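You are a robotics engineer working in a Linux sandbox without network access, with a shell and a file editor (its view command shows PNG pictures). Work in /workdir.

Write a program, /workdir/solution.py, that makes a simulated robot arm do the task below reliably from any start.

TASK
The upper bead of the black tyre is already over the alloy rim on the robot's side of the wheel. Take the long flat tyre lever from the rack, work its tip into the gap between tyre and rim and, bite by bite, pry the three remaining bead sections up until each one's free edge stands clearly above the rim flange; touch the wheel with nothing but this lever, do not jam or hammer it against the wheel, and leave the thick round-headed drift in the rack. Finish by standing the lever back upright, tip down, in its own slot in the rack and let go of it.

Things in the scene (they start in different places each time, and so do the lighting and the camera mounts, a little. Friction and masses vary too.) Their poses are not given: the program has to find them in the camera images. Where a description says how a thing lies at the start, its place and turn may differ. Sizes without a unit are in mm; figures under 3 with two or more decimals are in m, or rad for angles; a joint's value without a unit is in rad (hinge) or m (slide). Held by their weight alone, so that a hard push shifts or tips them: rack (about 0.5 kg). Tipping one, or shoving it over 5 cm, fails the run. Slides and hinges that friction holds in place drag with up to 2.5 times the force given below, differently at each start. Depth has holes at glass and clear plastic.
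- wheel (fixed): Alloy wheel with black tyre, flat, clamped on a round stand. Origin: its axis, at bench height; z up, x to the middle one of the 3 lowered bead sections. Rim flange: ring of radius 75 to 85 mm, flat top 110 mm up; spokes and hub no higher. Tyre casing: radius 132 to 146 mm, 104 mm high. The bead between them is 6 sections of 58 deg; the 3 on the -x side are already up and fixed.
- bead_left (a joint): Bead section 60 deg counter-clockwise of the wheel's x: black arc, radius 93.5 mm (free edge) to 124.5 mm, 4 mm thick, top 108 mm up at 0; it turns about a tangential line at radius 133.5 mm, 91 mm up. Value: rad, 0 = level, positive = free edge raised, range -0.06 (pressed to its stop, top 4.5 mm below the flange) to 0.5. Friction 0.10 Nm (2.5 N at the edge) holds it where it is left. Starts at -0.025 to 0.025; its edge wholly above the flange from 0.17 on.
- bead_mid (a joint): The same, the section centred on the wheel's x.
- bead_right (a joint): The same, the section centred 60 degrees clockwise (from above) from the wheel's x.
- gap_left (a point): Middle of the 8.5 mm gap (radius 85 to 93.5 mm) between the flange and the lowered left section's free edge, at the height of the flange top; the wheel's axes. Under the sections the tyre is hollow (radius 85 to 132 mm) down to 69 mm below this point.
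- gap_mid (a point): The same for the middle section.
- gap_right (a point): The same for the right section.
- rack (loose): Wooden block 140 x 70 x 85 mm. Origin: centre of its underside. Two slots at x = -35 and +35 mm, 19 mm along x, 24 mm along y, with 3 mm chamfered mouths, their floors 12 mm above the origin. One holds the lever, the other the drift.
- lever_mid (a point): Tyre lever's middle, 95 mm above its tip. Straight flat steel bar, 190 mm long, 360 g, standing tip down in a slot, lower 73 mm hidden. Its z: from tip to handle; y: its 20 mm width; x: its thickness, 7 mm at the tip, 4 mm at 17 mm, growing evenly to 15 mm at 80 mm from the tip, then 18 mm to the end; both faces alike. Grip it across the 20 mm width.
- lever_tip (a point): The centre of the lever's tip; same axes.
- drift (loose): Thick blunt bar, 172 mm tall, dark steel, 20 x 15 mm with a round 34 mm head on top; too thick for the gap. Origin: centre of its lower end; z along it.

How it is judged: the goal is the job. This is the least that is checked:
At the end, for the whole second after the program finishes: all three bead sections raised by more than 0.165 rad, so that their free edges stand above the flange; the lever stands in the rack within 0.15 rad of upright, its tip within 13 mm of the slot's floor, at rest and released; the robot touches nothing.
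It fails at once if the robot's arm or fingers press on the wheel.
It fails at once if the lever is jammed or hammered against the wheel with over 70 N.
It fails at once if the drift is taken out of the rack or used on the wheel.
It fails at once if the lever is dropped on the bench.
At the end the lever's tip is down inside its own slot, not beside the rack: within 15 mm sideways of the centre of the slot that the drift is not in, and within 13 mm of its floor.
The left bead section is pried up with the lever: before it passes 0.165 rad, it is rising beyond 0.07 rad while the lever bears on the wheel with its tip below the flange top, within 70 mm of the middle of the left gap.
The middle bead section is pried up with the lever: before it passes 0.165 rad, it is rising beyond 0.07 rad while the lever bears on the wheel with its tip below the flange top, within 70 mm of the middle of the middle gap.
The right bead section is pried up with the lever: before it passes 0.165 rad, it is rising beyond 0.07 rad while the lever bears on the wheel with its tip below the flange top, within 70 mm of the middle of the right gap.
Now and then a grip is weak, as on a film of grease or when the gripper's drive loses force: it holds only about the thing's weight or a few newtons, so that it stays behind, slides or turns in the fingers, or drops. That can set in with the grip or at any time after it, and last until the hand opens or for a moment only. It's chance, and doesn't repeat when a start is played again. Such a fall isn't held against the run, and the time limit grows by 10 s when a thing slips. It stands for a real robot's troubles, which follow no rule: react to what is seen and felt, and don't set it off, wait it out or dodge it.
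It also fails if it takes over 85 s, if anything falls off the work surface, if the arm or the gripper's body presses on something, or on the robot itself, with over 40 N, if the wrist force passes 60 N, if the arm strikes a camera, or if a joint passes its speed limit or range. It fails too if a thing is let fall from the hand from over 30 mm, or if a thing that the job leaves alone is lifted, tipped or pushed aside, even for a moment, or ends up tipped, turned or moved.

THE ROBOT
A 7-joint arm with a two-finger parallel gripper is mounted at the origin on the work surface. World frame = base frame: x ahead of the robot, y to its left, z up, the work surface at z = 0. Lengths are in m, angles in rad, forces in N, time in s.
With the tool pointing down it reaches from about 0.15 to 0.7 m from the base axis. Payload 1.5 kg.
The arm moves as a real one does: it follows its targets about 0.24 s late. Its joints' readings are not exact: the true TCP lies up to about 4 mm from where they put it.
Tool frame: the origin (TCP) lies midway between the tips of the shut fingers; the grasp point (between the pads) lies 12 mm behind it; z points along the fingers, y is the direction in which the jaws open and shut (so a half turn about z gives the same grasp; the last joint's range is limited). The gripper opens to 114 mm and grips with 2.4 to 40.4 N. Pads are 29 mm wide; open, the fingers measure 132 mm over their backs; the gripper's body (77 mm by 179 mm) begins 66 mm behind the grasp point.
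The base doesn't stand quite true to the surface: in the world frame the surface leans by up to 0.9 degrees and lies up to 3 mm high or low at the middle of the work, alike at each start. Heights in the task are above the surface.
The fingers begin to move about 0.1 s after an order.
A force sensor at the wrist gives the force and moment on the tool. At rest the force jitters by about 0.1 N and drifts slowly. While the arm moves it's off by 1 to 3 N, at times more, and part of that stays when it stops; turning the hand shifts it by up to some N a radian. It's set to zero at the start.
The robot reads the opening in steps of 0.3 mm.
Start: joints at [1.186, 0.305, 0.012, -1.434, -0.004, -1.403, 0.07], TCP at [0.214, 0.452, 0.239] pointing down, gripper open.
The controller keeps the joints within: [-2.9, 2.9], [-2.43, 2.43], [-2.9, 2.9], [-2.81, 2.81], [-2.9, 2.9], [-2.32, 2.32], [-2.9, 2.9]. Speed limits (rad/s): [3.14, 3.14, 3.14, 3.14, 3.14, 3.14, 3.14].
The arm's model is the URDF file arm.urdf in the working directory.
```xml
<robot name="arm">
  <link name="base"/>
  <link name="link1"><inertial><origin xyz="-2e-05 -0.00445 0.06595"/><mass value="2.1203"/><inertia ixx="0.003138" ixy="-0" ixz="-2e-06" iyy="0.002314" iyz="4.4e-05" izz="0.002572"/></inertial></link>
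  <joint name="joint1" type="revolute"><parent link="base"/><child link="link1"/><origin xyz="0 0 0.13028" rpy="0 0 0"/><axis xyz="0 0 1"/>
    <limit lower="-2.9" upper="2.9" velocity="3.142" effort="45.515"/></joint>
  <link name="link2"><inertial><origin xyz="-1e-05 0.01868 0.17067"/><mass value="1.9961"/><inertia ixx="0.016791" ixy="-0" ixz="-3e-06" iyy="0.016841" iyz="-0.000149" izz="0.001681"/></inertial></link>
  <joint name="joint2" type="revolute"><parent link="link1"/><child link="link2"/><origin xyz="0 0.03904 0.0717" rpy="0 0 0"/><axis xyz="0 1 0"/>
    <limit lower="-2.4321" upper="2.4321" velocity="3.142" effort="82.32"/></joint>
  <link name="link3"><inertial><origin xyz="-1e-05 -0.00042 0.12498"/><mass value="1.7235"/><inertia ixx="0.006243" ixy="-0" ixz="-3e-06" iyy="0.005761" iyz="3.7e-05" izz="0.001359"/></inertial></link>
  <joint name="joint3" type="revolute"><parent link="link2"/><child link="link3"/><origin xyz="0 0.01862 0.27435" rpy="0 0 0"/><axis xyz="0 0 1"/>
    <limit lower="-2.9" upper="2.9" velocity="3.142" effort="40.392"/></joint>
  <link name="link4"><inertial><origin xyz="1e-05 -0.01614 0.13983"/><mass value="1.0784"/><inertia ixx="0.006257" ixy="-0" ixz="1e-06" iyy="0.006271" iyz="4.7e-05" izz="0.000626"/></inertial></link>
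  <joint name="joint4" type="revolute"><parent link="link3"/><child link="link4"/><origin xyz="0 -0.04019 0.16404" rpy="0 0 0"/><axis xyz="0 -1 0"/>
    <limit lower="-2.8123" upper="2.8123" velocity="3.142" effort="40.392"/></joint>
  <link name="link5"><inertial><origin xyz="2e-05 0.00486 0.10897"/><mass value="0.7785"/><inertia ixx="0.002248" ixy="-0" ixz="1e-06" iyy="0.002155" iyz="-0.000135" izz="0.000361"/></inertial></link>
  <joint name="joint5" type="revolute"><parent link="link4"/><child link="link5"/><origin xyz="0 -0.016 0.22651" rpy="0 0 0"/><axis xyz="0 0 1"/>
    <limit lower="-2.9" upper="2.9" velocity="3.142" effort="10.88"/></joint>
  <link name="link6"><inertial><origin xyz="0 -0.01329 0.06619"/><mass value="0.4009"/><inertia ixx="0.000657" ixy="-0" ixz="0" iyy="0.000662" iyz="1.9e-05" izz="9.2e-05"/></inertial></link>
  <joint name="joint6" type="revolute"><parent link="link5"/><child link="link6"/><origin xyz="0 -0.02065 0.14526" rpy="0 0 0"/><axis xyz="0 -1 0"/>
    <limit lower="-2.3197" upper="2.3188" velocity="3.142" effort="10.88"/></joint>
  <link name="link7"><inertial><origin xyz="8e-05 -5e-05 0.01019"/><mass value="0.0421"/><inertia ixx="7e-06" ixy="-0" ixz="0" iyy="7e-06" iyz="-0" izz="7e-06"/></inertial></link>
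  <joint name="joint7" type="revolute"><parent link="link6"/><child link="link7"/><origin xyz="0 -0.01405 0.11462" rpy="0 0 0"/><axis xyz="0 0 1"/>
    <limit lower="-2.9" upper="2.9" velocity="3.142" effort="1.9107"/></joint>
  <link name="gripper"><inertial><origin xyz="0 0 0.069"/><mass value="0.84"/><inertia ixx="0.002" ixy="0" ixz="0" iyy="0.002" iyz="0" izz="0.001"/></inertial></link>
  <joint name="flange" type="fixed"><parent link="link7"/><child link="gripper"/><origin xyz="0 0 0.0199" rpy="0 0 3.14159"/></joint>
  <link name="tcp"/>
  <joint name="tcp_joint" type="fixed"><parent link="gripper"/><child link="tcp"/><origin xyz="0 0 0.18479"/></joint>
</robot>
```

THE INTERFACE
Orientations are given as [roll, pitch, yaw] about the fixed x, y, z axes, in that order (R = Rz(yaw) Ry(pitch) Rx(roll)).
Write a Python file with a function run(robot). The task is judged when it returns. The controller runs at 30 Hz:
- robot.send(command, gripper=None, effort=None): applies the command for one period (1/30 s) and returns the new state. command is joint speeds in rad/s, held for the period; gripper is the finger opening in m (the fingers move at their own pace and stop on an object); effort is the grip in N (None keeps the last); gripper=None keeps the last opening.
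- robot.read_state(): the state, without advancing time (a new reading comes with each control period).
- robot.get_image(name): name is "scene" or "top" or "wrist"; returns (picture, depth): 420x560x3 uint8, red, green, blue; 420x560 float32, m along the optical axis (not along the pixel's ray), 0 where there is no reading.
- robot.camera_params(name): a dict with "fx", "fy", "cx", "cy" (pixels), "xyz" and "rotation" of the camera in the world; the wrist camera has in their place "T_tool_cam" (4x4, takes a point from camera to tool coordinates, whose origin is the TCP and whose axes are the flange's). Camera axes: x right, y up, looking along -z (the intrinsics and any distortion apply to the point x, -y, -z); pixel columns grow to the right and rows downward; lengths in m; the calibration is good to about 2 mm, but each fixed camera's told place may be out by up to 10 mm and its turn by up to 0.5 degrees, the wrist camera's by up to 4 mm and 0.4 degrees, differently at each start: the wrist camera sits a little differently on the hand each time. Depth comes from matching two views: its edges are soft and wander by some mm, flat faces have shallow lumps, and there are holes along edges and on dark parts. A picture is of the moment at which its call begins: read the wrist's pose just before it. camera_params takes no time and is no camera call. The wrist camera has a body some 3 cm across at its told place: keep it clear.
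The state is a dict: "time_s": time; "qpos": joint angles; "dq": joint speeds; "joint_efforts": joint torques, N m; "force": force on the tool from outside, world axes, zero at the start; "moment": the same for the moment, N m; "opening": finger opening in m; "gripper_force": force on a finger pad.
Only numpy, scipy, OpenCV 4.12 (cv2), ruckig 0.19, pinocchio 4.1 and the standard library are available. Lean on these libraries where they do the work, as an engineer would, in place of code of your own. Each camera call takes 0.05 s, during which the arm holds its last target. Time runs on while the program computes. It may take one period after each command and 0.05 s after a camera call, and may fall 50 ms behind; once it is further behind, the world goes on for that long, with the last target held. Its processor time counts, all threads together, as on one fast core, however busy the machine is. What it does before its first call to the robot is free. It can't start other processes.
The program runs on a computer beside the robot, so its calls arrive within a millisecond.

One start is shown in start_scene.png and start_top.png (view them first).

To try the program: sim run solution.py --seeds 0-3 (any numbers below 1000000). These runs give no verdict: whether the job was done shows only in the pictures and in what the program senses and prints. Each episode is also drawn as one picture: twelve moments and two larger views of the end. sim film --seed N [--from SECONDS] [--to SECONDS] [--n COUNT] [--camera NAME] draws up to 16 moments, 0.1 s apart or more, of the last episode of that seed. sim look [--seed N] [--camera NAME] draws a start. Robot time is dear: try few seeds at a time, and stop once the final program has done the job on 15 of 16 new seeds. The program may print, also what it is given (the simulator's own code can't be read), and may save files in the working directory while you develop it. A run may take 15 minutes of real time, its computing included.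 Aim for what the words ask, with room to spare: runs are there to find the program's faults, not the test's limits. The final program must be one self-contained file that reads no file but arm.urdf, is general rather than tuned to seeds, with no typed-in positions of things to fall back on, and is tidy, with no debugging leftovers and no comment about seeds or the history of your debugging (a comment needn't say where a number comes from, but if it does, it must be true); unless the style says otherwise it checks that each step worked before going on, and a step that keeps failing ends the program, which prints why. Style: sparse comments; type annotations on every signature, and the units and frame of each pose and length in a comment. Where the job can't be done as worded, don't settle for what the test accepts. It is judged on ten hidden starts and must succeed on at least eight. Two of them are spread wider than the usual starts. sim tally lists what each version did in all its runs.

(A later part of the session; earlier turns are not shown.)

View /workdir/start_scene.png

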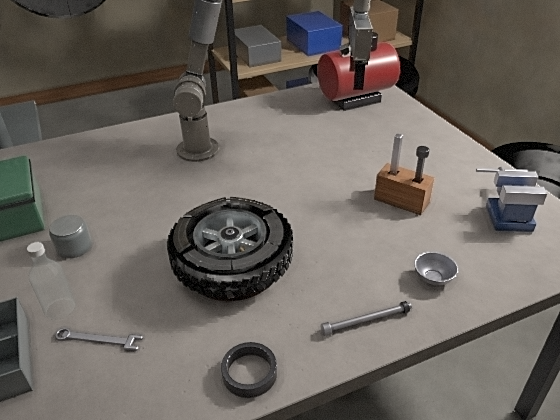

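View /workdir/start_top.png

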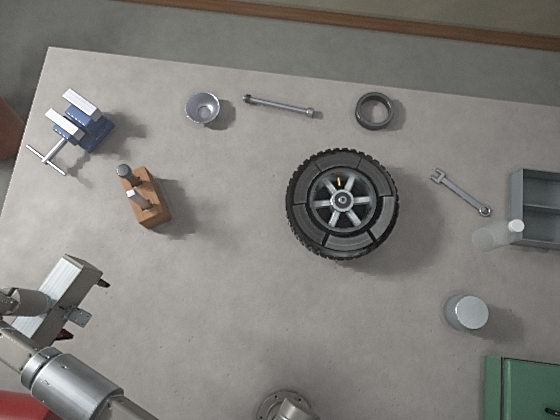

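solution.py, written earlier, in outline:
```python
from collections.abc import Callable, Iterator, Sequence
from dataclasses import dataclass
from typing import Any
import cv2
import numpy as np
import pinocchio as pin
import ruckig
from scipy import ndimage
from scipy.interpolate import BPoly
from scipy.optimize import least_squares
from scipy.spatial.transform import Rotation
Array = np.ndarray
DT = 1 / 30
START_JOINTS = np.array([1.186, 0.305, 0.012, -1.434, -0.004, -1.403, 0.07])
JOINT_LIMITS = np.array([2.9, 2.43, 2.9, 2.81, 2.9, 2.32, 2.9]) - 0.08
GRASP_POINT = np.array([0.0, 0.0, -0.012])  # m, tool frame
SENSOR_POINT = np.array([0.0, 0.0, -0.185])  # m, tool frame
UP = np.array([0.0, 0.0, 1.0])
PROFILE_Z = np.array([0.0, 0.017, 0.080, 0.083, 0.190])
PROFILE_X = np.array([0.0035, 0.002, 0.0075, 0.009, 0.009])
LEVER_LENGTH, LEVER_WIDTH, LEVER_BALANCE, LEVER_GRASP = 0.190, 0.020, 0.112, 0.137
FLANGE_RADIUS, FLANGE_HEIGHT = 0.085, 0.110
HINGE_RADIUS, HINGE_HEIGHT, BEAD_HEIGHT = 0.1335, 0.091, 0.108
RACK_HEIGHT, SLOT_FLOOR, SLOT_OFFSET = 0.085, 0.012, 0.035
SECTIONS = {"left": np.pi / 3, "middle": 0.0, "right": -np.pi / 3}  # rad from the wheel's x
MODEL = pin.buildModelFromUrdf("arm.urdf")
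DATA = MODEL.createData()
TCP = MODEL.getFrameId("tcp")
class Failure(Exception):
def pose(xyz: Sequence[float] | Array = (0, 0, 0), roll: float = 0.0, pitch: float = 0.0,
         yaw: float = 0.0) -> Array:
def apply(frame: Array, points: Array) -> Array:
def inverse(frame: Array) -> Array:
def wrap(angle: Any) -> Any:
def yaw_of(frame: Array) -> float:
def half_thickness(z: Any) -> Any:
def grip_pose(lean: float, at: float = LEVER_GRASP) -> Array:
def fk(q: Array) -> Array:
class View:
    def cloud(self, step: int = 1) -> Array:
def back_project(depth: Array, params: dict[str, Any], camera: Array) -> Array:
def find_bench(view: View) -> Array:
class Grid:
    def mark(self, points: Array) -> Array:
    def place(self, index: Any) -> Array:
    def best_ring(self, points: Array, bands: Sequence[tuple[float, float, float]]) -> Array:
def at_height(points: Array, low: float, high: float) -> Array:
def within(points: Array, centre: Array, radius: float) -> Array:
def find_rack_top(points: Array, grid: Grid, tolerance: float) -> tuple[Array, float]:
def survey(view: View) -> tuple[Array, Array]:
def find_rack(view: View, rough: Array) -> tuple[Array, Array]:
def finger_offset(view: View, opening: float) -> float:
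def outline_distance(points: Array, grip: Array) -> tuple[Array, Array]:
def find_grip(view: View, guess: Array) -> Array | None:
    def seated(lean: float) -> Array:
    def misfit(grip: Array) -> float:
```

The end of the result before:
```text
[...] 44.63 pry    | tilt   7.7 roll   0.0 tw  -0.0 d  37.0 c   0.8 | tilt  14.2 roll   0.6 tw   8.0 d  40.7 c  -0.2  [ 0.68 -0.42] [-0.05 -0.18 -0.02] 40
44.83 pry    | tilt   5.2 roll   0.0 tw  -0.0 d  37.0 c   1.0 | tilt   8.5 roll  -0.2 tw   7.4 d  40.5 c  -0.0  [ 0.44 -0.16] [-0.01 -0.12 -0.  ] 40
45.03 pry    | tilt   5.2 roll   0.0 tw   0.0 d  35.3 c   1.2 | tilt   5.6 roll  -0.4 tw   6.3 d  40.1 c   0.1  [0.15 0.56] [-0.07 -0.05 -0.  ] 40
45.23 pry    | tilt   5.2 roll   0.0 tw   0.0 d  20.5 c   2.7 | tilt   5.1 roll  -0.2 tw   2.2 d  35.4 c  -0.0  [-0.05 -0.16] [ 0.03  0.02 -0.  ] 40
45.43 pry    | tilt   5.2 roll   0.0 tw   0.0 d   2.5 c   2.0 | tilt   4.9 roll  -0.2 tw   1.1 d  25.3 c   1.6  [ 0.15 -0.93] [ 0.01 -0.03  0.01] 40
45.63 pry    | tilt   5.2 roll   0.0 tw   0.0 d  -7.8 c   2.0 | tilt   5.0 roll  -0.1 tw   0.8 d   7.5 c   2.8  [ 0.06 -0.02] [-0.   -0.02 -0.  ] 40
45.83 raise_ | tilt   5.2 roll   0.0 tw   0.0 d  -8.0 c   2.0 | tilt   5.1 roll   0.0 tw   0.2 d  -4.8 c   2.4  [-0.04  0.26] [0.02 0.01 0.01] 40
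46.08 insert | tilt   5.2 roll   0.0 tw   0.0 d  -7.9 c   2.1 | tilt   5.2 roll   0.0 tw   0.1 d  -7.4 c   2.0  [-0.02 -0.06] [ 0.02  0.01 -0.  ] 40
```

```bash
cd /workdir; cat > dev/s7.py <<'E'
import sys; sys.path.insert(0,'.')
from solution import *
import pickle
np.set_printoptions(precision=3,suppress=True,linewidth=200)
log,pics=pickle.load(open(sys.argv[1],'rb'));t0,t1=map(float,sys.argv[2:4]);n=int(sys.argv[4])
for i,(tag,q,s,g,W,tare) in enumerate(log):
    if t0<s['time_s']<t1 and i%n==0: print(f"{s['time_s']:.2f}",q,s['qpos']-log[i-7][1],s['dq'][4:],s['joint_efforts'][4:])
E
python3 dev/s7.py dev/log_462_28.pkl 16.5 20.8 5
cat > dev/s8.py <<'E'
import sys; sys.path.insert(0,'.')
from solution import *
import pickle
log,pics=pickle.load(open(sys.argv[1],'rb'))
for p in pics:
    if p['name']=='wrist' and p['tag'] in('insert','raise_section'):
        T=fk(p['q']);v=View(p['im'],back_project(p['dep'],p['p'],T@p['p']['T_tool_cam']),T)
        W=min(log,key=lambda l:abs(l[2]['time_s']-p['t']))[4];W=fit_flange(v,W,True)
        print(round(p['t'],1),[None if (b:=bead_angle(v,W,a)) is None else round(b,3) for a in np.radians([120,60,0,-60,-120])])
E
python3 dev/s8.py dev/log_462_28.pkl; python3 dev/s8.py dev/log_578_-0.pkl
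```

```text
16.56 [-0.181  0.23  -0.007 -1.812  0.678 -1.086 -1.714] [ 0.004 -0.003 -0.     0.    -0.008  0.001  0.   ] [ 0.371 -0.003 -0.458] [ 1.047  0.222 -0.056]
16.73 [-0.22   0.243 -0.007 -1.83   0.739 -1.095 -1.792] [ 0.002 -0.005 -0.001  0.001 -0.008 -0.     0.001] [ 0.381 -0.041 -0.479] [ 1.031 -0.189 -0.056]
16.89 [-0.257  0.258 -0.008 -1.847  0.797 -1.108 -1.824] [-0.001 -0.006 -0.001  0.001 -0.009 -0.001 -0.   ] [ 0.353 -0.061 -0.375] [ 1.159 -0.038 -0.057]
17.06 [-0.293  0.276 -0.009 -1.862  0.853 -1.125 -1.839] [-0.    -0.006 -0.004  0.001 -0.01  -0.002  0.009] [ 0.341 -0.08  -0.194] [ 1.425 -0.093 -0.011]
17.23 [-0.321  0.292 -0.01  -1.872  0.894 -1.142 -1.835] [-0.001 -0.006 -0.006  0.001 -0.011 -0.002 -0.001] [ 0.329 -0.099 -0.108] [ 1.574 -0.182  0.004]
17.39 [-0.319  0.292 -0.011 -1.872  0.894 -1.143 -1.774] [ 0.006 -0.009 -0.006  0.003 -0.019  0.007  0.012] [ 0.184 -0.034  0.159] [ 1.84  -0.273  0.176]
17.56 [-0.317  0.291 -0.012 -1.871  0.894 -1.143 -1.717] [ 0.002 -0.005 -0.005  0.002 -0.01   0.006  0.006] [ 0.076 -0.028  0.312] [ 2.089 -0.409  0.179]
17.73 [-0.317  0.292 -0.012 -1.871  0.894 -1.143 -1.696] [-0.001 -0.003 -0.004  0.001 -0.005  0.004 -0.003] [ 0.033 -0.012  0.276] [ 2.035 -0.474  0.209]
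17.89 [-0.317  0.292 -0.012 -1.871  0.894 -1.143 -1.696] [-0.002 -0.001 -0.002  0.001 -0.     0.007 -0.01 ] [0.012 0.014 0.112] [ 1.708 -1.342  0.23 ]
18.06 [-0.317  0.292 -0.012 -1.871  0.894 -1.143 -1.696] [-0.002  0.    -0.002  0.001  0.     0.006 -0.003] [ 0.001 -0.005  0.026] [ 1.647 -1.864  0.169]
18.23 [-0.318  0.292 -0.012 -1.871  0.894 -1.143 -1.719] [-0.002  0.    -0.001  0.001  0.     0.005 -0.001] [-0.    -0.005  0.   ] [ 1.679 -2.333  0.17 ]
18.39 [-0.32   0.292 -0.01  -1.872  0.894 -1.142 -1.812] [-0.002  0.    -0.001  0.001  0.     0.004 -0.014] [ 0.005 -0.016 -0.274] [ 1.633 -2.616 -0.013]
18.56 [-0.279  0.269 -0.009 -1.856  0.832 -1.118 -1.832] [ 0.001  0.     0.     0.    -0.     0.    -0.011] [-0.058 -0.007 -0.401] [ 0.996 -1.61  -0.04 ]
18.73 [-0.213  0.24  -0.007 -1.827  0.731 -1.094 -1.78 ] [ 0.014 -0.001  0.001  0.001 -0.019  0.002  0.026] [-0.423  0.105 -0.03 ] [ 0.647 -0.797 -0.017]
18.89 [-0.143  0.222 -0.007 -1.793  0.622 -1.082 -1.641] [ 0.007  0.007  0.004 -0.005 -0.008 -0.009  0.031] [-0.588  0.115  0.458] [ 0.843 -0.192  0.049]
19.06 [-0.07   0.213 -0.006 -1.756  0.51  -1.085 -1.503] [ 0.006  0.009  0.007 -0.007 -0.004 -0.012  0.016] [-0.635  0.047  0.741] [0.775 0.023 0.081]
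19.23 [ 0.002  0.216 -0.004 -1.717  0.4   -1.099 -1.37 ] [ 0.004  0.009  0.007 -0.007 -0.001 -0.014  0.007] [-0.653 -0.006  0.8  ] [ 0.604 -0.294  0.01 ]
19.39 [ 0.074  0.23  -0.003 -1.675  0.294 -1.125 -1.245] [ 0.004  0.01   0.007 -0.008  0.001 -0.014  0.006] [-0.649 -0.135  0.801] [ 0.349 -0.298  0.074]
19.56 [ 0.143  0.252 -0.001 -1.63   0.195 -1.163 -1.132] [ 0.003  0.004  0.007 -0.008  0.003 -0.02   0.004] [-0.62  -0.169  0.705] [ 0.155 -0.185  0.06 ]
19.73 [ 0.206  0.282 -0.    -1.582  0.107 -1.212 -1.032] [ 0.003  0.003  0.007 -0.007  0.005 -0.02   0.   ] [-0.577 -0.236  0.666] [ 0.024 -0.138  0.054]
19.89 [ 0.237  0.3    0.001 -1.557  0.065 -1.239 -0.987] [ 0.     0.002  0.007 -0.009  0.01  -0.018 -0.004] [-0.455 -0.248  0.522] [-0.193 -0.122  0.066]
20.06 [ 0.238  0.301  0.001 -1.556  0.064 -1.241 -0.985] [-0.007 -0.005  0.007 -0.017  0.025 -0.006 -0.016] [-0.099 -0.072  0.212] [-0.298 -0.094  0.074]
20.23 [ 0.237  0.295  0.001 -1.542  0.064 -1.26  -0.985] [ 0.001 -0.002  0.007 -0.007  0.014 -0.004 -0.006] [-0.093 -0.016  0.057] [-0.697 -0.216  0.071]
20.39 [ 0.235  0.286  0.001 -1.514  0.063 -1.297 -0.984] [-0.001  0.     0.003  0.003  0.006 -0.008 -0.001] [-0.059 -0.114  0.014] [-0.718 -0.288  0.062]
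20.56 [ 0.233  0.277  0.001 -1.485  0.062 -1.335 -0.983] [-0.001  0.004  0.001  0.003  0.002 -0.001 -0.   ] [-0.008 -0.238  0.008] [-0.726 -0.25   0.082]
20.73 [ 0.233  0.274  0.001 -1.469  0.062 -1.354 -0.983] [-0.     0.002  0.     0.001  0.002  0.    -0.   ] [-0.01  -0.195  0.005] [-0.804 -0.259  0.03 ]
10.5 [0.316, 0.005, -0.003, 0.004, None]
21.1 [0.312, 0.217, -0.005, 0.005, None]
21.4 [0.317, 0.223, 0.001, 0.002, None]
32.0 [0.314, 0.252, -0.001, 0.008, None]
33.8 [0.327, 0.263, -0.009, -0.0, 0.321]
44.4 [0.316, 0.266, 0.252, 0.006, 0.322]
46.1 [None, 0.268, 0.253, 0.003, 0.314]
56.7 [None, 0.273, 0.251, 0.223, 0.318]
10.7 [0.321, 0.005, 0.001, 0.018, None]
21.3 [0.319, 0.252, 0.002, 0.018, None]
23.2 [0.344, 0.27, -0.003, 0.007, 0.334]
33.8 [0.342, 0.269, 0.243, 0.007, 0.344]
35.5 [None, 0.281, 0.252, 0.007, 0.324]
46.0 [None, 0.289, 0.252, 0.217, 0.317]
46.3 [None, 0.288, 0.253, 0.219, 0.317]
56.9 [None, 0.288, 0.251, 0.252, 0.315]
```

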